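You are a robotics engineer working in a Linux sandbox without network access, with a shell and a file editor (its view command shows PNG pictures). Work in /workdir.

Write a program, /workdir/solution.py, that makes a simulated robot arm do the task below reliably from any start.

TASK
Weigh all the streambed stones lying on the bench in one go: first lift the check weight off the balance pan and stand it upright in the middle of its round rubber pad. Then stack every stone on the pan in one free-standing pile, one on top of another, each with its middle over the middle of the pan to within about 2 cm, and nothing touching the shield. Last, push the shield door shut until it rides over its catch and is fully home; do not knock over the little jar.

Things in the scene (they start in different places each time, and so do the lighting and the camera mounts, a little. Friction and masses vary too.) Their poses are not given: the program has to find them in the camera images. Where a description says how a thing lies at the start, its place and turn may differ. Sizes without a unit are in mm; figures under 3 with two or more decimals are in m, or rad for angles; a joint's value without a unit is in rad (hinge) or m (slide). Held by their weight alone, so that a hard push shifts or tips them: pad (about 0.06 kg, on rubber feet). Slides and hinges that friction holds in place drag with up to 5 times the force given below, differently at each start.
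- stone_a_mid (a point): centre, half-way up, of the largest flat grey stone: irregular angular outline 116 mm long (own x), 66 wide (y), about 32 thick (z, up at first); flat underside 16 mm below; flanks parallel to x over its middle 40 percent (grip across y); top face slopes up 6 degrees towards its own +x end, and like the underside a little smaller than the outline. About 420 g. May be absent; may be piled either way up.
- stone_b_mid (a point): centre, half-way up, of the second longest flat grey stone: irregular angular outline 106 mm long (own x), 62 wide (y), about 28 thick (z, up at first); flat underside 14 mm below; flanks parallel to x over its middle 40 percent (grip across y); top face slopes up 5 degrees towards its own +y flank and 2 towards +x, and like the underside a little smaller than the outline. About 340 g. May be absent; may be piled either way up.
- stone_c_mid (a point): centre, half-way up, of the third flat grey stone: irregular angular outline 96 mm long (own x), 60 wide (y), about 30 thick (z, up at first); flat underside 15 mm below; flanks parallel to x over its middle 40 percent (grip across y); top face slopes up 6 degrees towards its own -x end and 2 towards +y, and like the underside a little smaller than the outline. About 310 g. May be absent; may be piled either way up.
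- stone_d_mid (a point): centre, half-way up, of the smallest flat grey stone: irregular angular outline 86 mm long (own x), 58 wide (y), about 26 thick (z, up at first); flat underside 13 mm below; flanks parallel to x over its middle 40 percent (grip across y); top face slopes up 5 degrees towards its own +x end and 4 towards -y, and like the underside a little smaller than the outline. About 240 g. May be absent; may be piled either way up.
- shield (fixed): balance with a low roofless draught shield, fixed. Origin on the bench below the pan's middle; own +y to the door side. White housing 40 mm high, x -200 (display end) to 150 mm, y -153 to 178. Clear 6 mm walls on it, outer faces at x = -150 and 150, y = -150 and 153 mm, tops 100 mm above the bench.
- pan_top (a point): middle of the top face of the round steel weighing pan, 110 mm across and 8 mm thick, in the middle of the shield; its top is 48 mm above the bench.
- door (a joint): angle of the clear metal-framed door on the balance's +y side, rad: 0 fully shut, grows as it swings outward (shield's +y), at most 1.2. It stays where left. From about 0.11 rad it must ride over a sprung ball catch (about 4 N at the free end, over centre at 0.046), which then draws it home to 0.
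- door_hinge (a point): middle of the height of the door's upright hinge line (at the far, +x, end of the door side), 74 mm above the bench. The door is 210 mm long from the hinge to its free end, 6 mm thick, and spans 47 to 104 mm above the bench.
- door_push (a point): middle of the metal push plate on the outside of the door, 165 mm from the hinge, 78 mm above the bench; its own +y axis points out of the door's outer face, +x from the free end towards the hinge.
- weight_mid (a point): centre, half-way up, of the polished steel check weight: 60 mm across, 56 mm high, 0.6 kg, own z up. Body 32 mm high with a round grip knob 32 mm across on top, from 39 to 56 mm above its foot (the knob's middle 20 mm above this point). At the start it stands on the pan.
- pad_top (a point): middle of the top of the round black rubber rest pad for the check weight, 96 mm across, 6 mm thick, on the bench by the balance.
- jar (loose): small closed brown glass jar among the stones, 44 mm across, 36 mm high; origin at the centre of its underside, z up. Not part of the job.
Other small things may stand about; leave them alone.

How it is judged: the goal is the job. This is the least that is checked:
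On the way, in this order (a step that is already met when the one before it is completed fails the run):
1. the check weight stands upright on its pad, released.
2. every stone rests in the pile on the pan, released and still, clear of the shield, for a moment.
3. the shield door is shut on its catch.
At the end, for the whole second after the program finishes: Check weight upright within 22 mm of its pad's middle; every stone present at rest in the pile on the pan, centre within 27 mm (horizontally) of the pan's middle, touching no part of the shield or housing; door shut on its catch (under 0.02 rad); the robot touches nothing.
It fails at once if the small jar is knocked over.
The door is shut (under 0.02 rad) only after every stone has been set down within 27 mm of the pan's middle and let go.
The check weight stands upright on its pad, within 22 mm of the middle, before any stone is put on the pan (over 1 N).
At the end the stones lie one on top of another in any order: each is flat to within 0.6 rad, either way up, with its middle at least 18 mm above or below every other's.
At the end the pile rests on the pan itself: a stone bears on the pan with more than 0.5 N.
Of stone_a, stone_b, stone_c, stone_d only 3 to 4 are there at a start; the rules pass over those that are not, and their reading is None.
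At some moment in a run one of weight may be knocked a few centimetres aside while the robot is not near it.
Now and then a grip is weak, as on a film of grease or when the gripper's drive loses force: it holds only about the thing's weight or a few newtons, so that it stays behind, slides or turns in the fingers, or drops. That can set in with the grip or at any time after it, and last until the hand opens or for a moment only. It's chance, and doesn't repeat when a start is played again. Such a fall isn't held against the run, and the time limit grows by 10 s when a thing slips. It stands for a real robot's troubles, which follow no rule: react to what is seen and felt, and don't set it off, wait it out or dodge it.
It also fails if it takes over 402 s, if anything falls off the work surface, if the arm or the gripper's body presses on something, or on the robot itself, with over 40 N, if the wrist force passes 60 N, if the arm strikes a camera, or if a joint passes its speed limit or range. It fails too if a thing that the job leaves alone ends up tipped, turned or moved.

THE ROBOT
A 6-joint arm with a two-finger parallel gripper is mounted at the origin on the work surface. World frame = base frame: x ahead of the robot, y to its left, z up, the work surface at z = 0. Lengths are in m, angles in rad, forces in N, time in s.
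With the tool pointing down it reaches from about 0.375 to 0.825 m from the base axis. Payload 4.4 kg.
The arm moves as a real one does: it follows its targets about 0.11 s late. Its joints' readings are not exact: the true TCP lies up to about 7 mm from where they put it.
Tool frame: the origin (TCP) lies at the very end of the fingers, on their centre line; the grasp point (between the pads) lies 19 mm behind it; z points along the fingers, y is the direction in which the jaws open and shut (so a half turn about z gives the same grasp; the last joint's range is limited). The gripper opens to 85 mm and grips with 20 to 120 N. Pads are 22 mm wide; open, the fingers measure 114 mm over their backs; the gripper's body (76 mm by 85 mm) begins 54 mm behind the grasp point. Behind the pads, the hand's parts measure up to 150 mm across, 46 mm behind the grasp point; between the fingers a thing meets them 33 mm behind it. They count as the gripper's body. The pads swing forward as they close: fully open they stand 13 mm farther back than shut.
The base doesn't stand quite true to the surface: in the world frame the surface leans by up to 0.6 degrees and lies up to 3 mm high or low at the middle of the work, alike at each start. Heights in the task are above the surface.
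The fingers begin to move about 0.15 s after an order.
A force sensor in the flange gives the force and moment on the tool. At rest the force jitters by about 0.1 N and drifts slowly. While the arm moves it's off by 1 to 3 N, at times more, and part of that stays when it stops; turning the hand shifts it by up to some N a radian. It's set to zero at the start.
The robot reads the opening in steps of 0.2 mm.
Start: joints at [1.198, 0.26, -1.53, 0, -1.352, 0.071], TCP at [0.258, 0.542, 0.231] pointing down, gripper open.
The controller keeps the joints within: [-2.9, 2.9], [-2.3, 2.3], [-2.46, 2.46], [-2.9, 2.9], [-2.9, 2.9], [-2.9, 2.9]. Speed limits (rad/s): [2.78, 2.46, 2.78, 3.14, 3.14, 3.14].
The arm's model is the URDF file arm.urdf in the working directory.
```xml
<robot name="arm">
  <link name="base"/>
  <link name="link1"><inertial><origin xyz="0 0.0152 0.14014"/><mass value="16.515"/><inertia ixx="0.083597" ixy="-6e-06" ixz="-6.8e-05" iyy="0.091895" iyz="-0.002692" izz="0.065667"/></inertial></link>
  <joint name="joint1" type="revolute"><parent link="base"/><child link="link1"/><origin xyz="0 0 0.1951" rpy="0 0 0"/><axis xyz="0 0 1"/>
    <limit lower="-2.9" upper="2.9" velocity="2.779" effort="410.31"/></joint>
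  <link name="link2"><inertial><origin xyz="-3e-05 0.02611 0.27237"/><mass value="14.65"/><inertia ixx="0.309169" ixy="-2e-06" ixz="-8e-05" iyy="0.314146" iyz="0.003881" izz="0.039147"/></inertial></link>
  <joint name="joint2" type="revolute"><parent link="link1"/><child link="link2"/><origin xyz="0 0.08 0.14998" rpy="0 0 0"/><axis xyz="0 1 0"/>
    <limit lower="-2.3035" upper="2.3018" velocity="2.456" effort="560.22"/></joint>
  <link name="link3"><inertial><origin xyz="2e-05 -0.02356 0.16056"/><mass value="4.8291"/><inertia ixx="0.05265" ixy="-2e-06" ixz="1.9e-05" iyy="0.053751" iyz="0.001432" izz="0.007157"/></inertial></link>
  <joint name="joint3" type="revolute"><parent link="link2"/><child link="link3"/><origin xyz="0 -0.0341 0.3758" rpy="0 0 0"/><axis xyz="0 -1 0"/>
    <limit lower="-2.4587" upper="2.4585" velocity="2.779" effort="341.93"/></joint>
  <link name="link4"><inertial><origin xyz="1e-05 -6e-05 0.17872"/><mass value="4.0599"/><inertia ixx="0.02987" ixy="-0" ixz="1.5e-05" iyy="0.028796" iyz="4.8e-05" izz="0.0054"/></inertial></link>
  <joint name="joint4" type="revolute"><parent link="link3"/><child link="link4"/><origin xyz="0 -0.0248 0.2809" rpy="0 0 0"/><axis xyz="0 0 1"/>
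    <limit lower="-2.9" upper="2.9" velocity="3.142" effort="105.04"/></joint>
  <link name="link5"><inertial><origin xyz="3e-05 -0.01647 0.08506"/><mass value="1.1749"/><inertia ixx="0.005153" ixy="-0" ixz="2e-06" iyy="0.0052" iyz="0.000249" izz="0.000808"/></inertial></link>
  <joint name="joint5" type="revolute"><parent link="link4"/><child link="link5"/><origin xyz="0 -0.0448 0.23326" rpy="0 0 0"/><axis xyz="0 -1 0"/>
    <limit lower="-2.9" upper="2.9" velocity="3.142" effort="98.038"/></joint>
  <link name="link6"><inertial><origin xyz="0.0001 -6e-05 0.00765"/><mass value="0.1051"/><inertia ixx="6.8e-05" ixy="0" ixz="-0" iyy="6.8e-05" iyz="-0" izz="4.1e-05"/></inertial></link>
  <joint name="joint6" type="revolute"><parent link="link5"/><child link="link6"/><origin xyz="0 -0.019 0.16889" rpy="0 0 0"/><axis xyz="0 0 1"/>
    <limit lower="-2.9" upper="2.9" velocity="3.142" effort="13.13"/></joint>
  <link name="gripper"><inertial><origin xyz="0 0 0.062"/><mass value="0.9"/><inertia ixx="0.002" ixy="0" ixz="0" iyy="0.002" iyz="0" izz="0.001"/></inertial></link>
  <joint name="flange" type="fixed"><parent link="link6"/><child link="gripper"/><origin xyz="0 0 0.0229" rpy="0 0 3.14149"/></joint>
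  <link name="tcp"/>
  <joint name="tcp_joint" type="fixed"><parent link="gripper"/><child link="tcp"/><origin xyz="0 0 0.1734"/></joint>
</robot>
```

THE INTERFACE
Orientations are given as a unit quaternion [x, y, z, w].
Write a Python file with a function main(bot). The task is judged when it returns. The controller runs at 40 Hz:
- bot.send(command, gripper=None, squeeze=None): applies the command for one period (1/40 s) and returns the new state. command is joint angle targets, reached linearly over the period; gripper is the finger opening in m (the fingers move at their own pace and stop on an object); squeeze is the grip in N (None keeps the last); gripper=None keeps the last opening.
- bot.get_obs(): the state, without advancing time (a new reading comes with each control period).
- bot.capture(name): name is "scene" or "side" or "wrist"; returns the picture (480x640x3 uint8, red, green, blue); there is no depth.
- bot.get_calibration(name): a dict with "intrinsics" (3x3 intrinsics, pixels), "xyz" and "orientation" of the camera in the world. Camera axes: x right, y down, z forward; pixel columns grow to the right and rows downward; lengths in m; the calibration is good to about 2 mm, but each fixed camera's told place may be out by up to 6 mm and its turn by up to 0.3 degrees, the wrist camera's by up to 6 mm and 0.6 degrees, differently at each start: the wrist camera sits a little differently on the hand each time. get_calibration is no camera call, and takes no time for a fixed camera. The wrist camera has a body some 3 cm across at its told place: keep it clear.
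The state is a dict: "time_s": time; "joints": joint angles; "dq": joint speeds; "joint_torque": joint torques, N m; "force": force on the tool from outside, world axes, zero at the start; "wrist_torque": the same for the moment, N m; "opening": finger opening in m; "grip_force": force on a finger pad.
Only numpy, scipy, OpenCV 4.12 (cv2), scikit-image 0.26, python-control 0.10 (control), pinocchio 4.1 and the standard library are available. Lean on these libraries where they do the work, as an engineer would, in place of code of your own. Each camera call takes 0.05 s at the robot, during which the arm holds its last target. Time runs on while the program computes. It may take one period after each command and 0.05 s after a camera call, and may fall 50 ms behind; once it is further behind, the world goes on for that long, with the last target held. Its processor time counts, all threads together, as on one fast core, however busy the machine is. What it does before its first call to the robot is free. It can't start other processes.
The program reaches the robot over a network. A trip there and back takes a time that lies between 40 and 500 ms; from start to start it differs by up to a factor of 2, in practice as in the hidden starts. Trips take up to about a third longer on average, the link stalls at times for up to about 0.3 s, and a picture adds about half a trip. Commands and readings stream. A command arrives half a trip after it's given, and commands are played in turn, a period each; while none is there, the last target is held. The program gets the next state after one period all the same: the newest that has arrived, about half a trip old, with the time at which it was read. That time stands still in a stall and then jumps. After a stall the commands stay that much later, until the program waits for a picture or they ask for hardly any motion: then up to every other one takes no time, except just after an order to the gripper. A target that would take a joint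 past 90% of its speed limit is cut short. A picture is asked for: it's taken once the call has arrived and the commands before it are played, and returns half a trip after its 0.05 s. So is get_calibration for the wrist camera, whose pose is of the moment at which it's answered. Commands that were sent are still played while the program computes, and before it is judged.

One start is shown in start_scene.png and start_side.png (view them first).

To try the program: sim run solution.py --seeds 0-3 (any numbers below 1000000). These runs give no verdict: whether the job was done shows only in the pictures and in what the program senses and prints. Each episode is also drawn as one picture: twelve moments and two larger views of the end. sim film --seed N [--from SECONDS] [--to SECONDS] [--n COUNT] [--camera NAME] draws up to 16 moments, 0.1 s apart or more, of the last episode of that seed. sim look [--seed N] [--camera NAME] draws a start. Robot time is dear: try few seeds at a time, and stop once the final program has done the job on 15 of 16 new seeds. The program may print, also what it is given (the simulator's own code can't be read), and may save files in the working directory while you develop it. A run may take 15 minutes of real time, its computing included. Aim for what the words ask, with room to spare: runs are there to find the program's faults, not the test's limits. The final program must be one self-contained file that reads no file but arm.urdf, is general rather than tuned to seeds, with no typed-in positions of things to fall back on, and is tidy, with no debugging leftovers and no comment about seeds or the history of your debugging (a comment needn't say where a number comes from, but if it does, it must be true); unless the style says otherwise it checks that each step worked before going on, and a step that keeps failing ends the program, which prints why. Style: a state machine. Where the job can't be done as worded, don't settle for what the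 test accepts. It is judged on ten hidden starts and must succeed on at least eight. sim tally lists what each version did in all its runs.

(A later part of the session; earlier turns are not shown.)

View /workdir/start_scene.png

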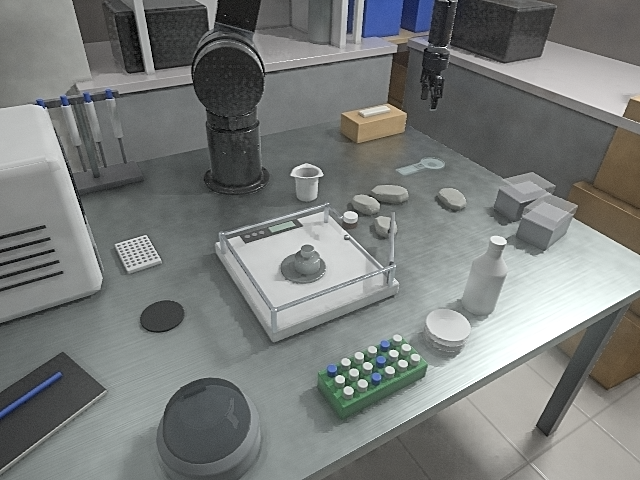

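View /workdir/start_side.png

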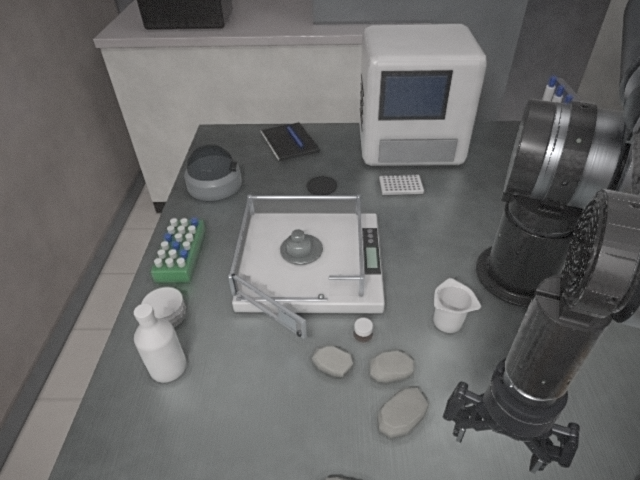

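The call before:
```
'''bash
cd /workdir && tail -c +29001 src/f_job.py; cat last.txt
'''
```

```text
seed 6: ran (265.69 s, 7.72 s of it while the program computed)
  peaks (forces smoothed over 0.04 s; joint_speed as a share of its limit): {'wrist_N': 34.12, 'joint_speed': 0.68}
  printed:
      0.0 s  spot
    balance (np.float64(5.6025610864162445), array([ 0.45  , -0.16  ,  0.    , -0.0108,  0.    ,  0.    ])) 3.2860270855017006
    pad 1.2257935 0.12922408
      0.0 s  measure_balance
       pan 0.75   pan 0.71   pan 0.67   pan 0.69   pan 0.59calib [-0.8593  0.1297 -0.0994  4.5904 -2.3477 -0.3867 -4.4696 -0.6833] [1.0093 0.6257 2.6388 0.9492 2.8212]
    refit [ 1.1966 -0.3681  1.9149 -3.5879] 0.5386728180827391
    refit [-0.3199  0.2212  0.3276  0.5249] 0.6259660460118438
    door 0.4500000000000004 0.7269986390970518 0.4789425551597075
     23.1 s  measure_pad
       pad [ 0.4774 -0.4301  0.0117] 0.9138757707810146 0.3
     26.5 s  pick_weight
    weight [ 0.44   -0.1162] 0.5371572615485756 0.3320231216217198
    weight [ 0.4445 -0.1172] 0.4610534712156212 0.26279109197120243
       felt -2.4 level 0.0 [ 2.4 -5.5  0.4]
     43.8 s  set_weight
       felt -0.9 level -2.4 [ 1.8 -8.  -5.6]
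     57.1 s  check_weight
       pad [ 0.476  -0.4293  0.0117] 0.8994924046256902 0.3
       pad [ 0.476  -0.4293  0.0117] 0.9326336873091363 0.3
    weight [ 0.475  -0.4278] 0.6551813192684397 0.38274450133933613
             the weight stands 2 mm from the pad's middle
     61.2 s  survey
       cand [ 0.528  0.093  0.003 -0.151  0.     0.   ] ([('c', 0.06), ('c', 0.5), ('b', 0.83)], [64])
       cand [0.83  0.147 0.002 1.802 0.    0.   ] ([('c', 0.92), ('d', 0.97), ('d', 1.07)], [42])
       cand [0.587 0.221 0.002 3.978 0.    0.   ] ([('b', 0.16), ('b', 0.56), ('c', 0.59)], [64])
       cand [ 0.822  0.28   0.006 -1.718  0.     0.   ] ([('d', 0.75), ('c', 0.88), ('b', 1.01)], [41])
       cand [0.614 0.353 0.01  3.97  0.    0.   ] ([('a', 0.18), ('a', 0.53), ('b', 1.22)], [64])
       cand [ 0.484  0.419  0.006 -0.104  0.     0.   ] ([('d', 0.11), ('d', 0.57), ('c', 1.03)], [64])
    jar [0.4218 0.1452 0.    ] 0.6772638350755228 4
             stones still to pile: c, b, a, d
     72.5 s  choose
       watch 0.9990766
       rooms [ 46.5  38.5 -10.8  71.1] [np.float64(46.5), np.float64(38.5), np.float64(13.5), np.float64(71.1)] 0.4500000000000004
     72.5 s  pick_stone
       close [0.6167 0.354  0.0036 4.0164 0.     0.    ] ([('a', 0.08), ('a', 0.41), ('b', 0.75)], [64]) [ 0.002  0.001 -0.006  0.047  0.     0.   ]
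       room 0.04796704190999646 0.085
       felt 3.7 level -2.4 [ 1.1 -0.2  0.5]
       grip 0.065448 (array([-0.0003, -0.    ,  0.0021]), 3.141592653589793)
     86.6 s  set_stone
       watch 0.9989723
       felt -0.1 level -2.4 [ 1.  -0.6 -3.3]
    101.6 s  check_pile
       top a [-0.0025  0.0035  0.     -0.03    0.      0.    ] 0.5374646836553165
       cand [ 0.449 -0.159  0.048  4.002  0.041 -0.051] ([('a', 0.44), ('a', 0.53), ('a', 0.65)], [64])
             stone a lies 4 mm from the pan's middle
    105.0 s  choose
       watch 0.9990281
       rooms [ 85.9 -10.8 138.8] [np.float64(85.9), np.float64(13.5), np.float64(138.8)] 0.4500000000000004
    105.0 s  pick_stone
       close [0.5868 0.2217 0.0024 3.9729 0.     0.    ] ([('b', 0.1), ('b', 0.57), ('c', 0.59)], [64]) [-0.     0.001  0.    -0.005  0.     0.   ]
       room 0.08587325341462672 0.082
       grip 0.061408000000000004 (array([-0.0002,  0.    ,  0.0008]), 3.141592653589793)
    115.3 s  set_stone
       felt 1.0 level -2.4 [-5.5 -1.  -3.1]
    127.8 s  check_pile
       top b [-0.0015  0.003  -0.0001 -0.03    0.      0.    ] 0.6443459402753706
       cand [ 0.472 -0.163  0.056  4.262 -0.012  0.01 ] ([('b', 1.72), ('b', 2.01), ('c', 2.01)], [42])
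       cand [ 0.449 -0.158  0.058  3.944 -0.01  -0.033] ([('a', 2.42), ('a', 2.45), ('b', 2.73)], [64])
             stone b lies 3 mm from the pan's middle
    130.3 s  choose
       watch 0.99892056
       rooms [-10.8 204.9] [np.float64(13.5), np.float64(204.9)] 0.4500000000000004
    130.3 s  make_room
    refit [-1.1928 -0.4208  0.2789 -0.1672] 0.574574782847443
    door 0.4520000000000004 0.7969935212164427 0.4024802730702158
    refit [-0.3838  0.1829  0.5194  0.376 ] 0.5672587314830861
    door 0.1880000000000002 0.7985065031329383 0.44843928633037183
    149.7 s  choose
       watch 0.9990085
       rooms [  9.1 204.9] [np.float64(13.5), np.float64(204.9)] 0.1880000000000002
    149.7 s  pick_stone
       close [ 0.527   0.0922  0.0012 -0.156   0.      0.    ] ([('c', 0.06), ('c', 0.52), ('d', 0.7)], [64]) [-0.001 -0.001 -0.002 -0.005  0.     0.   ]
       room 0.007937120460729308 0.075
       felt 2.1 level -2.4 [ 2.9 -5.   0.6]
       grip 0.059590000000000004 (array([0.0004, 0.    , 0.0012]), 0.0)
    162.4 s  set_stone
    163.0 s  set_stone failed: the hand ran into something
    165.9 s  recover
       cand [ 0.463 -0.163  0.077  4.456 -0.089  0.051] ([('c', 2.67), ('c', 2.7), ('d', 3.03)], [47, 46])
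       cand [ 0.464 -0.156  0.061  1.484  0.072  0.014] ([('c', 2.24), ('d', 2.29), ('d', 2.56)], [59, 46])
    172.4 s  survey
       cand [ 0.536  0.095  0.001 -0.165  0.     0.   ] ([('c', 0.09), ('c', 0.3), ('c', 0.53)], [64])
       cand [ 0.824  0.145  0.005 -1.493  0.     0.   ] ([('d', 0.87), ('d', 0.99), ('c', 1.0)], [41])
       cand [ 0.483  0.42   0.005 -0.102  0.     0.   ] ([('d', 0.13), ('d', 0.57), ('d', 0.73)], [64])
    jar [0.421 0.145 0.   ] 0.6909641845785255 4
             stones still to pile: c, d
    184.0 s  choose
       watch 0.99899054
       rooms [ 12.  205.6] [np.float64(14.9), np.float64(205.6)] 0.1880000000000002
    184.0 s  pick_stone
       close [ 0.5361  0.0935  0.0012 -0.1643  0.      0.    ] ([('c', 0.06), ('c', 0.27), ('c', 0.52)], [64]) [ 0.    -0.001 -0.     0.     0.     0.   ]
       room 0.010881582735282816 0.08
       grip 0.059590000000000004 (array([-0.0001, -0.    ,  0.0003]), 0.0)
    194.6 s  set_stone
    195.3 s  set_stone failed: the hand ran into something
    198.2 s  recover
       cand [ 0.464 -0.163  0.077  4.464 -0.084  0.054] ([('c', 2.6), ('c', 2.65), ('d', 3.0)], [46, 45])
       cand [ 0.464 -0.156  0.061  1.488  0.053  0.024] ([('c', 2.19), ('d', 2.23), ('c', 2.24)], [59, 44])
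    204.7 s  survey
       cand [ 0.544  0.093  0.002 -0.163  0.     0.   ] ([('c', 0.08), ('c', 0.27), ('c', 0.53)], [64])
       cand [ 0.825  0.146  0.005 -1.509  0.     0.   ] ([('d', 0.88), ('c', 0.96), ('d', 1.01)], [41])
       cand [ 0.483  0.419  0.006 -0.105  0.     0.   ] ([('d', 0.12), ('d', 0.58), ('d', 0.71)], [64])
    jar [0.4213 0.1446 0.    ] 0.694247461213253 4
             stones still to pile: c, d
    216.2 s  choose
       watch 0.99907875
       rooms [ 12.  205.9] [np.float64(13.4), np.float64(205.9)] 0.1880000000000002
    216.2 s  pick_stone
       close [ 0.5447  0.092   0.0025 -0.1595  0.      0.    ] ([('c', 0.04), ('c', 0.26), ('c', 0.51)], [64]) [ 0.001 -0.001  0.001  0.003  0.     0.   ]
       room 0.011397445758826888 0.08
       grip 0.059388 (array([-0.0002, -0.    ,  0.0003]), 0.0)
    226.4 s  set_stone
    227.2 s  set_stone failed: the hand ran into something
    230.0 s  recover
       cand [ 0.465 -0.163  0.079  4.48  -0.096  0.054] ([('c', 2.65), ('c', 2.72), ('d', 3.09)], [47, 46])
       cand [ 0.464 -0.157  0.065  1.448  0.005  0.015] ([('c', 2.14), ('c', 2.19), ('d', 2.3)], [59, 46])
    236.6 s  survey
       cand [ 0.537  0.087  0.002 -0.135  0.     0.   ] ([('c', 0.07), ('c', 0.27), ('c', 0.55)], [64])
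       cand [0.828 0.143 0.004 1.981 0.    0.   ] ([('c', 1.03), ('d', 1.07), ('d', 1.19)], [43])
       cand [ 0.483  0.419  0.006 -0.105  0.     0.   ] ([('d', 0.13), ('d', 0.58), ('d', 0.72)], [64])
    jar [0.422  0.1455 0.    ] 0.6866526877940228 4
             stones still to pile: c, d
    248.4 s  choose
       watch 0.9988724
       rooms [  5.3 204.8] [np.float64(8.6), np.float64(204.8)] 0.1880000000000002
    248.4 s  pick_stone
       close [ 0.5377  0.0859  0.0023 -0.1332  0.      0.    ] ([('c', 0.04), ('c', 0.29), ('c', 0.53)], [64]) [ 0.001 -0.001  0.     0.002  0.     0.   ]
       room 0.005080618265786568 0.071
       grip 0.059590000000000004 (array([-0.0049,  0.    ,  0.0007]), 0.0)
    258.6 s  set_stone
    259.2 s  set_stone failed: the hand ran into something
    stopped: set_stone keeps failing: the hand ran into something
    KEY 130033
seed 8: ran (288.02 s, 6.55 s of it while the program computed)
  peaks (forces smoothed over 0.04 s; joint_speed as a share of its limit): {'wrist_N': 26.13, 'joint_speed': 0.68}
  printed:
      0.0 s  spot
    balance (np.float64(4.243197187781334), array([ 0.49  , -0.09  ,  0.    ,  0.0492,  0.    ,  0.    ])) 2.496121123433113
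    pad 0.8672858 0.09217436
      0.0 s  measure_balance
       pan 0.77   pan 0.74   pan 0.7   pan 0.7   pan 0.76calib [  0.343   -0.7847  -0.5311   4.5302  -0.2875  -0.0993 -13.618   -2.1283] [0.8759 0.5558 0.0179 0.5143 0.9507]
    refit [ -2.0322   0.4016  -1.3346 -10.2676] 0.5573317765286541
    refit [-1.5968 -4.5239 -0.3947 -2.6029] 0.7152360873678105
    door 0.49000000000000044 0.7234592443870105 0.3839729998564742
     22.8 s  measure_pad
       pad [ 0.506  -0.4452  0.002 ] 0.9173001074712901 0.3
     27.0 s  pick_weight
    weight [ 0.4934 -0.0681] 0.5687803440754468 0.27862349918384915
    weight [ 0.4914 -0.0691] 0.5789250190144672 0.25966688912548297
       felt -1.8 level 0.0 [-2.7  7.6  0.1]
     44.3 s  set_weight
       felt 2.2 level -1.8 [-0.4 10.6 -5.5]
     56.9 s  check_weight
       pad [ 0.506  -0.4455  0.002 ] 0.941175603161208 0.3
       pad [ 0.506  -0.4454  0.002 ] 0.9462497569988008 0.3
    weight [ 0.5065 -0.4459] 0.8073644125074687 0.3830228511004662
             the weight stands 1 mm from the pad's middle
     60.5 s  survey
       cand [ 0.516  0.17  -0.004  0.351  0.     0.   ] ([('a', 0.15), ('a', 0.56), ('b', 1.18)], [64])
       cand [ 0.46   0.26  -0.004 -0.071  0.     0.   ] ([('d', 0.06), ('d', 0.56), ('c', 0.97)], [64])
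       cand [ 0.487  0.15  -0.004 -1.914  0.     0.   ] ([('c', 2.47), ('d', 2.65), ('b', 2.73)], [33])
       cand [ 0.758  0.372 -0.003  3.279  0.     0.   ] ([('d', 1.01), ('c', 1.23), ('b', 1.24)], [46])
       cand [ 0.547  0.454 -0.004  4.011  0.     0.   ] ([('b', 0.24), ('b', 0.57), ('c', 0.72)], [64])
    jar [0.3914 0.1914 0.    ] 0.6125305998894827 3
             stones still to pile: a, d, b
     71.5 s  choose
       watch 0.9964048
       rooms [ -9.4 155.2  20.3] [np.float64(14.5), np.float64(155.2), np.float64(20.3)] 0.49000000000000044
     71.5 s  make_room
    refit [-1.2843 -4.0883 -0.7383 -2.0712] 0.7382358948201444
    door 0.49400000000000044 0.7181521962783327 0.3798947775023234
    refit [-1.6953 -4.0625 -0.9642 -1.589 ] 0.7406791435660051
    door 0.17800000000000019 0.7304637658835381 0.4755058461939543
     92.7 s  choose
       watch 0.99518925
       rooms [  9.6 155.2  20.3] [np.float64(14.5), np.float64(155.2), np.float64(20.3)] 0.17800000000000019
     92.7 s  pick_stone
       close [ 0.5133  0.1687 -0.0003  0.3416  0.      0.    ] ([('a', 0.06), ('a', 0.45), ('b', 1.0)], [64]) [-0.002 -0.001  0.004 -0.01   0.     0.   ]
       room 0.010227498373595387 0.085
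       felt 1.9 level -1.8 [-2.5  4.1  0.1]
       grip 0.065246 (array([-0.0056, -0.    ,  0.0017]), 0.0)
    105.5 s  set_stone
       watch 0.9942804
       felt -0.2 level -1.8 [-2.6  4.3 -3. ]
    119.3 s  check_pile
       top a [ 0.0005 -0.002   0.     -0.03    0.      0.    ] 0.6430906092306732
       cand [ 0.476 -0.091  0.048  0.362  0.001  0.061] ([('a', 0.92), ('a', 1.08), ('b', 1.31)], [64])
             stone a lies 2 mm from the pan's middle
    122.4 s  choose
       watch 0.9968613
       rooms [155.2  23. ] [np.float64(155.2), np.float64(23.0)] 0.17800000000000019
    122.4 s  pick_stone
       close [ 0.542   0.4529 -0.0018  4.0065  0.      0.    ] ([('b', 0.11), ('b', 0.61), ('c', 0.77)], [64]) [-0.005 -0.001  0.002 -0.004  0.     0.   ]
       room 0.15186554409557995 0.082
       felt 1.4 level 0.1 [-1.   1.1  0.3]
       grip 0.061408000000000004 (array([-0.0006,  0.    ,  0.0011]), 3.141592653589793)
    137.1 s  set_stone
       felt -0.2 level -1.8 [-0.1 10.8 -3. ]
    150.9 s  check_pile
       top b [-0.001  -0.0005 -0.0001 -0.02    0.      0.    ] 0.8155046870043301
       cand [ 0.598  0.06   0.032 -0.311  0.043 -0.02 ] ([('b', 2.54), ('d', 2.57), ('a', 2.64)], [55])
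             stone b lies 1 mm from the pan's middle
    153.3 s  choose
       watch 0.9967341
       rooms [23.] [np.float64(23.0)] 0.17800000000000019
    153.3 s  pick_stone
       close [ 0.4586  0.2606  0.     -0.0689  0.      0.    ] ([('d', 0.07), ('d', 0.57), ('c', 0.67)], [64]) [-0.001  0.     0.004  0.003  0.     0.   ]
       room 0.02191094228234894 0.077
       grip 0.057368 (array([-0.0002, -0.    , -0.0003]), 0.0)
    162.8 s  set_stone
       felt -0.1 level -1.8 [ 5.8 11.8 -2.5]
    175.2 s  check_pile
       top d [-0.002  0.    -0.     0.     0.     0.   ] 0.7097185657124622
             stone d lies 2 mm from the pan's middle
    177.5 s  survey
       cand [ 0.759  0.374 -0.004  0.244  0.     0.   ] ([('c', 1.27), ('c', 1.42)], [46])
    jar [0.391  0.1905 0.    ] 0.6134575868402272 3
             stones still to pile: none
    188.2 s  choose
       watch 0.99644107
    188.2 s  shut_door
    refit [ 0.632  -1.9373 -1.085   0.2832] 0.6071519460047385
    door 0.15600000000000017 0.6157993372547119 0.5776430458913987
       door contact -0.003946545228850542
    208.2 s  check_door
    refit [ 0.4398 -0.2996 -1.5488  3.3252] 0.5480265845169324
    door 0.032000000000000056 0.6957928025166606 0.574435743209147
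             the door stands at 0.032 rad
    214.9 s  check_door failed: the door is not home
    215.0 s  shut_door
    refit [-0.9245 -1.9687 -1.126   0.6866] 0.6100773570823995
    door 0.028000000000000053 0.6479725125193518 0.5308754262216226
       door contact -0.0037154071474848113
    230.7 s  check_door
    refit [ 0.6615 -0.2156 -1.3551  2.8355] 0.5461495559263938
    door 0.03800000000000006 0.6951150055088652 0.5618433705613941
             the door stands at 0.038 rad
    237.4 s  check_door failed: the door is not home
    237.6 s  shut_door
    refit [-1.3772 -2.114  -1.4149  0.4636] 0.5942702831457852
    door 0.010000000000000037 0.629192366474902 0.5392726730238676
       door contact -0.0036232524528626523
    253.9 s  check_door
    refit [-0.1298 -0.9341 -0.9682  0.7729] 0.562235201036621
    door 0.020000000000000046 0.6573979501031697 0.5409712086933289
             the door stands at 0.020 rad
    260.6 s  check_door failed: the door is not home
    260.8 s  shut_door
    refit [-1.147  -1.4885 -1.5914  1.0589] 0.5959695037031222
    door -0.00799999999999998 0.6521191866881835 0.5810908054079871
       door contact -0.004141546849930922
    277.6 s  check_door
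    refit [-0.7532 -2.3073 -1.2258 -0.486 ] 0.5954217200969336
    door 0.028000000000000053 0.6205634808212552 0.5236466634450417
             the door stands at 0.028 rad
< truncated lines 259-289 >
...1), ('c', 1.83)], [45])
       cand [ 0.797  0.146 -0.003  1.896  0.     0.   ] ([('c', 1.32), ('d', 1.77), ('c', 1.86)], [45])
       cand [ 0.797  0.147 -0.003  1.888  0.     0.   ] ([('c', 1.3), ('d', 1.74), ('c', 1.85)], [45])
       cand [ 0.425  0.218 -0.     2.452  0.     0.   ] ([('b', 0.09), ('b', 0.61), ('a', 0.9)], [64])
       cand [ 0.569  0.221 -0.002  2.498  0.     0.   ] ([('c', 0.05), ('c', 0.52), ('b', 0.61)], [64])
       cand [0.485 0.421 0.003 2.905 0.    0.   ] ([('a', 0.16), ('a', 0.44), ('b', 1.3)], [64])
    jar [0.3644 0.3291 0.    ] 0.8067469697054005 3
             stones still to pile: d, b, c, a
     70.3 s  choose
       watch 0.9991223
       rooms [ 69.1  60.6  44.6 -23.4] [np.float64(69.1), np.float64(60.6), np.float64(44.6), np.float64(54.8)] 0.6120000000000005
     70.3 s  pick_stone
       close [0.485  0.4239 0.0046 2.9    0.     0.    ] ([('a', 0.15), ('a', 0.53), ('b', 1.27)], [64]) [ 0.     0.003  0.002 -0.005  0.     0.   ]
       room 0.07045183494499142 0.085
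       felt 3.6 level -2.5 [ 2. -1. -0.]
       grip 0.065448 (array([-0.0003,  0.    ,  0.0023]), 0.0)
     83.7 s  set_stone
       watch 0.99914056
       felt 5.5 level -2.5 [ 0.2 -1.2 -3. ]
     96.1 s  check_pile
       top a [ 0.0005 -0.0035  0.      0.05    0.      0.    ] 0.6617263380359908
       cand [ 0.424 -0.163  0.05   2.177 -0.03   0.005] ([('a', 0.11), ('a', 0.49), ('a', 0.65)], [64])
             stone a lies 4 mm from the pan's middle
     99.1 s  choose
       watch 0.9993973
       rooms [ 60.6  44.6 -23.4] [np.float64(60.6), np.float64(44.6), np.float64(54.8)] 0.6120000000000005
     99.1 s  pick_stone
       close [0.4279 0.2183 0.0033 2.4596 0.     0.    ] ([('b', 0.11), ('b', 0.58), ('c', 0.79)], [64]) [0.003 0.    0.003 0.008 0.    0.   ]
       room 0.058521472968176745 0.082
       felt -1.2 level 1.1 [ 1.1 -1.1  0.3]
       grip 0.061206 (array([ 0.0001, -0.    ,  0.0014]), 0.0)
    114.2 s  set_stone
       felt -0.5 level -2.5 [ 2.6  0.9 -3.6]
    128.7 s  check_pile
       top b [ 0.0005 -0.001  -0.0001  0.      0.      0.    ] 0.7600406797634334
             stone b lies 1 mm from the pan's middle
    131.3 s  choose
       watch 0.9988204
       rooms [ 44.6 -23.4] [np.float64(44.6), np.float64(71.0)] 0.6120000000000005
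    131.3 s  pick_stone
       close [0.568  0.2242 0.0039 2.5051 0.     0.    ] ([('c', 0.15), ('c', 0.55), ('d', 1.13)], [64]) [-0.001  0.003  0.006  0.007  0.     0.   ]
       room 0.0467195828038911 0.08
       grip 0.059388 (array([-0.0003, -0.    ,  0.0003]), 3.141592653589793)
    140.6 s  set_stone
       felt -0.8 level -2.5 [ 1.4  2.2 -2.3]
    153.7 s  check_pile
       top c [-0.     -0.0005 -0.      0.02    0.      0.    ] 0.7228814522392892
             stone c lies 0 mm from the pan's middle
    156.2 s  choose
       watch 0.99897456
       rooms [-23.4] [np.float64(71.0)] 0.6120000000000005
    156.2 s  make_room
    refit [-1.9308  1.4562 -0.4409  4.0087] 0.5081555572375472
    door 0.6120000000000005 0.6500493375888523 0.4287957445289857
    refit [-1.5531  1.8166 -0.5975  4.5881] 0.5031735194691027
    door 0.22000000000000022 0.655053230510174 0.5192704039583094
    176.8 s  choose
       watch 0.9990527
       rooms [35.] [np.float64(71.0)] 0.22000000000000022
    176.8 s  pick_stone
       close [0.5072 0.0953 0.0001 4.3963 0.     0.    ] ([('d', 0.09), ('d', 0.56)], [64]) [ 0.001 -0.     0.002 -0.007  0.     0.   ]
       room 0.03524298650677151 0.077
       grip 0.057368 (array([-0.0001,  0.    , -0.0003]), 3.141592653589793)
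    184.5 s  set_stone
       felt -0.1 level -2.5 [-0.   0.1 -2.6]
    196.7 s  check_pile
       top d [-0.002  -0.0005 -0.0001 -0.02    0.      0.    ] 0.6544719824863106
             stone d lies 2 mm from the pan's middle
    198.9 s  choose
       watch 0.9994572
    198.9 s  shut_door
    refit [-0.4163  1.6487 -0.3969  4.3417] 0.512782357169523
    door 0.17600000000000018 0.6342835088296506 0.49930994555679636
       door contact -0.004431163782086486
    216.8 s  check_door
    refit [-0.3483  0.1822 -1.1012  3.3846] 0.4734646097746669
    door 0.018000000000000044 0.6884260879425408 0.5490665092043008
             the door stands at 0.018 rad
    223.4 s  check_door failed: the door is not home
    223.5 s  shut_door
    refit [-0.1006 -0.17    3.2306  0.2722] 0.45581274771079383
    door -0.001999999999999974 0.8528623584317863 0.5479632707437848
       door contact -0.0033298371487145415
    239.4 s  check_door
    refit [-1.5323  1.6566 -0.5026  4.4611] 0.5043903564220128
    door 0.02600000000000005 0.7144284532492152 0.5712801400907774
             the door stands at 0.026 rad
    245.9 s  check_door failed: the door is not home
    246.1 s  shut_door
    refit [-0.7064 -0.2001  3.3031 -0.624 ] 0.4682513295618554
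    door 2.7755575615628914e-17 0.8342337447174447 0.5708836575745455
       door contact -0.003264717290982437
    261.8 s  check_door
    refit [-0.6499  0.7788 -1.339   3.9946] 0.4731163293748674
    door 0.02600000000000005 0.7022647897190997 0.5477477668631167
             the door stands at 0.026 rad
    268.3 s  check_door failed: the door is not home
    268.5 s  shut_door
    refit [-2.4973  1.4353 -0.307   3.3529] 0.5343203412522265
    door -0.003999999999999976 0.6780625629447865 0.5754045843333699
       door contact -0.0037920402770512647
    284.6 s  check_door
    refit [-2.0554  1.3745 -0.5945  3.7683] 0.5042194456702849
    door 0.01400000000000004 0.7105872118213962 0.5591056979065797
             the door stands at 0.014 rad
    291.1 s  finish
       watch 0.99889284
    291.6 s  done: 4 stones piled, weight on its pad, door shut
    KEY 130516
seed 27: ran (256.07 s, 8.99 s of it while the program computed)
  peaks (forces smoothed over 0.04 s; joint_speed as a share of its limit): {'wrist_N': 27.91, 'joint_speed': 0.68}
  printed:
      0.0 s  spot
    balance (np.float64(5.915309488773346), array([ 0.56  , -0.04  ,  0.    ,  0.2292,  0.    ,  0.    ])) 3.0989906042814255
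    pad 0.8687486 0.054095656
      0.0 s  measure_balance
       pan 0.78   pan 0.67   pan 0.67   pan 0.7   pan 0.79calib [-4.3189 -0.4151  0.0317 -3.8869 -2.661  -0.4616 -2.2745 -7.8851] [0.9039 0.6067 0.3888 1.0745 0.8704]
    refit [ 1.302  -0.0062 -2.4465 -2.4125] 0.5615363759421516
    refit [ 0.1178  0.3816 -2.0728  3.9614] 0.5632155854844971
    door 0.6940000000000006 0.6687010303759016 0.41011183774327326
     22.9 s  measure_pad
       pad [ 0.4633 -0.5259 -0.0013] 0.9552446662220933 0.3
     28.1 s  pick_weight
    weight [ 0.5522 -0.0549] 0.550629465948651 0.2835359246187436
    weight [ 0.5522 -0.0549] 0.5585989603679639 0.28692085354687713
       felt -1.4 level 0.0 [-3.8 -2.   0.2]
     46.1 s  set_weight
       felt -2.7 level -1.4 [-4.8 -2.1 -5.8]
     61.1 s  check_weight
       pad [ 0.4634 -0.5258 -0.0013] 0.9498418360986667 0.3
       pad [ 0.4634 -0.5258 -0.0013] 0.9484994480268389 0.3
    weight [ 0.4634 -0.5258] 0.7540722800912084 0.39876368916614374
             the weight stands 0 mm from the pad's middle
     64.7 s  survey
       cand [ 0.441  0.214 -0.01   3.355  0.     0.   ] ([('d', 0.25), ('d', 0.68), ('c', 1.12)], [64])
       cand [ 0.576  0.224 -0.007  2.242  0.     0.   ] ([('b', 0.04), ('b', 0.54), ('c', 0.71)], [64])
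       cand [ 0.636  0.318 -0.009 -1.423  0.     0.   ] ([('a', 0.16), ('a', 0.47), ('b', 1.04)], [64])
       cand [ 0.664  0.187 -0.006  0.099  0.     0.   ] ([('d', 2.78), ('d', 2.83), ('c', 2.9)], [50])
       cand [ 0.709  0.243 -0.007  0.772  0.     0.   ] ([('a', 1.07), ('c', 1.09), ('c', 1.12)], [37])
       cand [ 0.712  0.234 -0.008 -0.163  0.     0.   ] ([('d', 3.17), ('d', 3.21), ('c', 3.25)], [47])
       cand [ 0.701  0.226 -0.008  0.678  0.     0.   ] ([('b', 3.5), ('c', 3.58), ('a', 3.58)], [50])
    jar [0.3043 0.2914 0.    ] 0.773516282271527 4
             stones still to pile: d, b, a
     75.8 s  choose
       watch 0.99950844
       rooms [ 28.9 -19.    5.6] [np.float64(28.9), np.float64(9.8), np.float64(40.7)] 0.6940000000000006
     75.8 s  pick_stone
       close [ 0.6327  0.3192 -0.0024 -1.3838  0.      0.    ] ([('a', 0.11), ('a', 0.49), ('b', 1.19)], [64]) [-0.004  0.002  0.007  0.039  0.     0.   ]
       room 0.027686291014859664 0.085
       felt 2.7 level -1.4 [-0.3  2.8  0.6]
       grip 0.065448 (array([0.0005, 0.    , 0.0022]), -3.141592653589793)
     90.1 s  set_stone
     93.2 s  set_stone failed: the load left the fingers
     94.5 s  recover
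    100.0 s  survey
       cand [ 0.441  0.214 -0.009  3.347  0.     0.   ] ([('d', 0.3), ('d', 0.72), ('d', 0.89)], [64])
       cand [ 0.576  0.224 -0.007  2.241  0.     0.   ] ([('b', 0.09), ('b', 0.44), ('b', 0.6)], [64])
       cand [ 0.642  0.348 -0.007 -1.593  0.     0.   ] ([('a', 0.2), ('a', 0.54), ('a', 0.67)], [64])
       cand [ 0.675  0.192 -0.007  0.256  0.     0.   ] ([('d', 2.82), ('d', 2.87), ('c', 2.94)], [52])
       cand [ 0.722  0.254 -0.007  0.335  0.     0.   ] ([('b', 0.98), ('c', 1.05), ('a', 1.13)], [37])
       cand [ 0.696  0.235 -0.007  3.028  0.     0.   ] ([('c', 2.97), ('b', 2.99), ('a', 3.13)], [35])
    jar [0.3044 0.2915 0.    ] 0.7892389027116522 4
             stones still to pile: d, b, a
    110.0 s  choose
       watch 0.99956506
       rooms [ 68.7 -18.9   5.5] [np.float64(68.7), np.float64(32.2), np.float64(40.6)] 0.6940000000000006
    110.0 s  pick_stone
       close [ 0.6392  0.3492 -0.0018 -1.542   0.      0.    ] ([('a', 0.14), ('a', 0.51), ('a', 0.69)], [64]) [-0.003  0.001  0.005  0.051  0.     0.   ]
       room 0.06642287869443539 0.085
       grip 0.065448 (array([-0.0002,  0.    ,  0.0016]), -3.141592653589793)
    120.5 s  set_stone
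       watch 0.99946874
       felt 0.1 level -1.4 [ 0.1  2.1 -4.1]
    134.3 s  check_pile
       top a [0.002  0.0005 0.     0.     0.     0.    ] 0.6645710374355984
       cand [ 0.559 -0.047  0.046 -1.521  0.03   0.005] ([('a', 0.49), ('a', 0.77), ('b', 1.0)], [64])
             stone a lies 2 mm from the pan's middle
    137.2 s  choose
       watch 0.9992614
       rooms [-18.9   5.5] [np.float64(37.9), np.float64(40.6)] 0.6940000000000006
    137.2 s  make_room
    refit [-0.1274 -0.3287 -2.2816  4.4887] 0.5167247011029864
    door 0.6980000000000006 0.7158389498594777 0.42426946544826183
    refit [ 0.2241 -0.8711 -0.9845  1.6559] 0.5520461424094992
    door 0.22400000000000023 0.6240975222614407 0.5892185563913044
    158.2 s  choose
       watch 0.9995418
       rooms [23.6  0.8] [np.float64(37.9), np.float64(40.6)] 0.22400000000000023
    158.2 s  pick_stone
       close [ 0.5754  0.2241 -0.004   2.2388  0.      0.    ] ([('b', 0.07), ('b', 0.33), ('b', 0.52)], [64]) [-0.001 -0.     0.003 -0.002  0.     0.   ]
       room 0.023561868295983696 0.082
       grip 0.061408000000000004 (array([0.0003, 0.    , 0.0008]), 0.0)
    166.4 s  set_stone
       felt 1.2 level -1.4 [-2.  -2.  -2.4]
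    178.5 s  check_pile
       top b [-0.0005  0.001  -0.0001 -0.      0.      0.    ] 0.686239676406406
       cand [ 0.557 -0.049  0.076  0.411 -0.073  0.061] ([('b', 3.6), ('a', 3.67), ('a', 3.69)], [64])
             stone b lies 1 mm from the pan's middle
    181.0 s  choose
       watch 0.9992032
       rooms [0.8] [np.float64(40.6)] 0.22400000000000023
    181.0 s  pick_stone
       close [ 0.441   0.213  -0.0052  3.3503  0.      0.    ] ([('d', 0.05), ('d', 0.53), ('c', 0.62)], [64]) [-0.    -0.001  0.004  0.003  0.     0.   ]
       room 8.314059941016971e-05 0.068
    184.8 s  pick_stone failed: there is no room for the fingers beside the stone
    186.0 s  recover
       cand [ 0.505 -0.05   0.033 -0.317  0.009 -0.034] ([('c', 1.8), ('c', 2.05), ('d', 2.06)], [50, 49])
       cand [ 0.559 -0.046  0.097  0.392  0.059  0.009] ([('c', 3.86), ('c', 4.0), ('d', 4.04)], [61, 60])
    192.3 s  survey
       cand [ 0.441  0.214 -0.008  3.354  0.     0.   ] ([('d', 0.09), ('d', 0.56), ('d', 0.61)], [64])
       cand [ 0.69   0.234 -0.008  1.272  0.     0.   ] ([('d', 3.22), ('d', 3.24), ('c', 3.26)], [45])
       cand [ 0.598  0.355 -0.008  3.193  0.     0.   ] ([('c', 2.9), ('d', 3.24), ('d', 3.24)], [42])
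    jar [0.3043 0.2912 0.    ] 0.7847764117801787 4
             stones still to pile: d
    202.7 s  choose
       watch 0.9995224
       rooms [0.7] [np.float64(40.7)] 0.22400000000000023
    202.7 s  pick_stone
       close [ 0.441   0.2131 -0.0051  3.3481  0.      0.    ] ([('d', 0.05), ('d', 0.54), ('c', 0.61)], [64]) [-0.    -0.001  0.003 -0.006  0.     0.   ]
       room 0.00020793658506974844 0.068
    206.9 s  pick_stone failed: there is no room for the fingers beside the stone
    208.0 s  recover
       cand [ 0.505 -0.051  0.036 -0.404  0.021  0.015] ([('c', 1.83), ('c', 2.02), ('d', 2.07)], [50, 48])
       cand [ 0.559 -0.048  0.097  0.412 -0.026 -0.006] ([('c', 3.87), ('c', 4.01), ('d', 4.29)], [62, 60])
    214.4 s  survey
       cand [ 0.441  0.214 -0.008  3.353  0.     0.   ] ([('d', 0.06), ('d', 0.54), ('d', 0.61)], [64])
       cand [ 0.688  0.249 -0.008  2.265  0.     0.   ] ([('d', 2.89), ('d', 2.97), ('c', 3.72)], [34])
       cand [ 0.603  0.332 -0.007  4.498  0.     0.   ] ([('c', 1.7), ('d', 1.96), ('c', 1.96)], [41])
    jar [0.3044 0.2912 0.    ] 0.7894155548172705 4
             stones still to pile: d
    224.9 s  choose
       watch 0.99956775
       rooms [0.8] [np.float64(40.7)] 0.22400000000000023
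    224.9 s  pick_stone
       close [ 0.4409  0.2131 -0.0054  3.3495  0.      0.    ] ([('d', 0.05), ('d', 0.53), ('c', 0.62)], [64]) [-0.    -0.001  0.003 -0.003  0.     0.   ]
       room 0.00017829663515595007 0.068
    229.1 s  pick_stone failed: there is no room for the fingers beside the stone
    230.2 s  recover
       cand [ 0.505 -0.051  0.038 -0.447  0.044  0.054] ([('c', 1.84), ('d', 1.94), ('c', 2.02)], [50, 48])
       cand [ 0.559 -0.048  0.097  0.423 -0.062 -0.01 ] ([('c', 3.82), ('c', 3.96), ('d', 4.27)], [60, 60])
    236.6 s  survey
       cand [ 0.441  0.214 -0.009  3.347  0.     0.   ] ([('d', 0.09), ('d', 0.55), ('d', 0.63)], [64])
       cand [ 0.692  0.218 -0.008  3.169  0.     0.   ] ([('d', 2.99), ('d', 3.06), ('c', 3.14)], [40])
    jar [0.3044 0.2912 0.    ] 0.7883740445553805 4
             stones still to pile: d
    246.8 s  choose
       watch 0.9995709
       rooms [0.8] [np.float64(40.6)] 0.22400000000000023
    246.8 s  pick_stone
       close [ 0.4408  0.213  -0.0056  3.3482  0.      0.    ] ([('d', 0.05), ('d', 0.52), ('d', 0.63)], [64]) [-0.001 -0.001  0.003  0.001  0.     0.   ]
       room 6.574970862578688e-05 0.068
    251.1 s  pick_stone failed: there is no room for the fingers beside the stone
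    stopped: pick_stone keeps failing: there is no room for the fingers beside the stone
    KEY 131741
seed 6 drawn, picture: /workdir/pics/film_69_6.png
seed 8 drawn, picture: /workdir/pics/film_69_8.png
seed 12 drawn, picture: /workdir/pics/film_69_12.png
seed 27 drawn, picture: /workdir/pics/film_69_27.png
4 run
```

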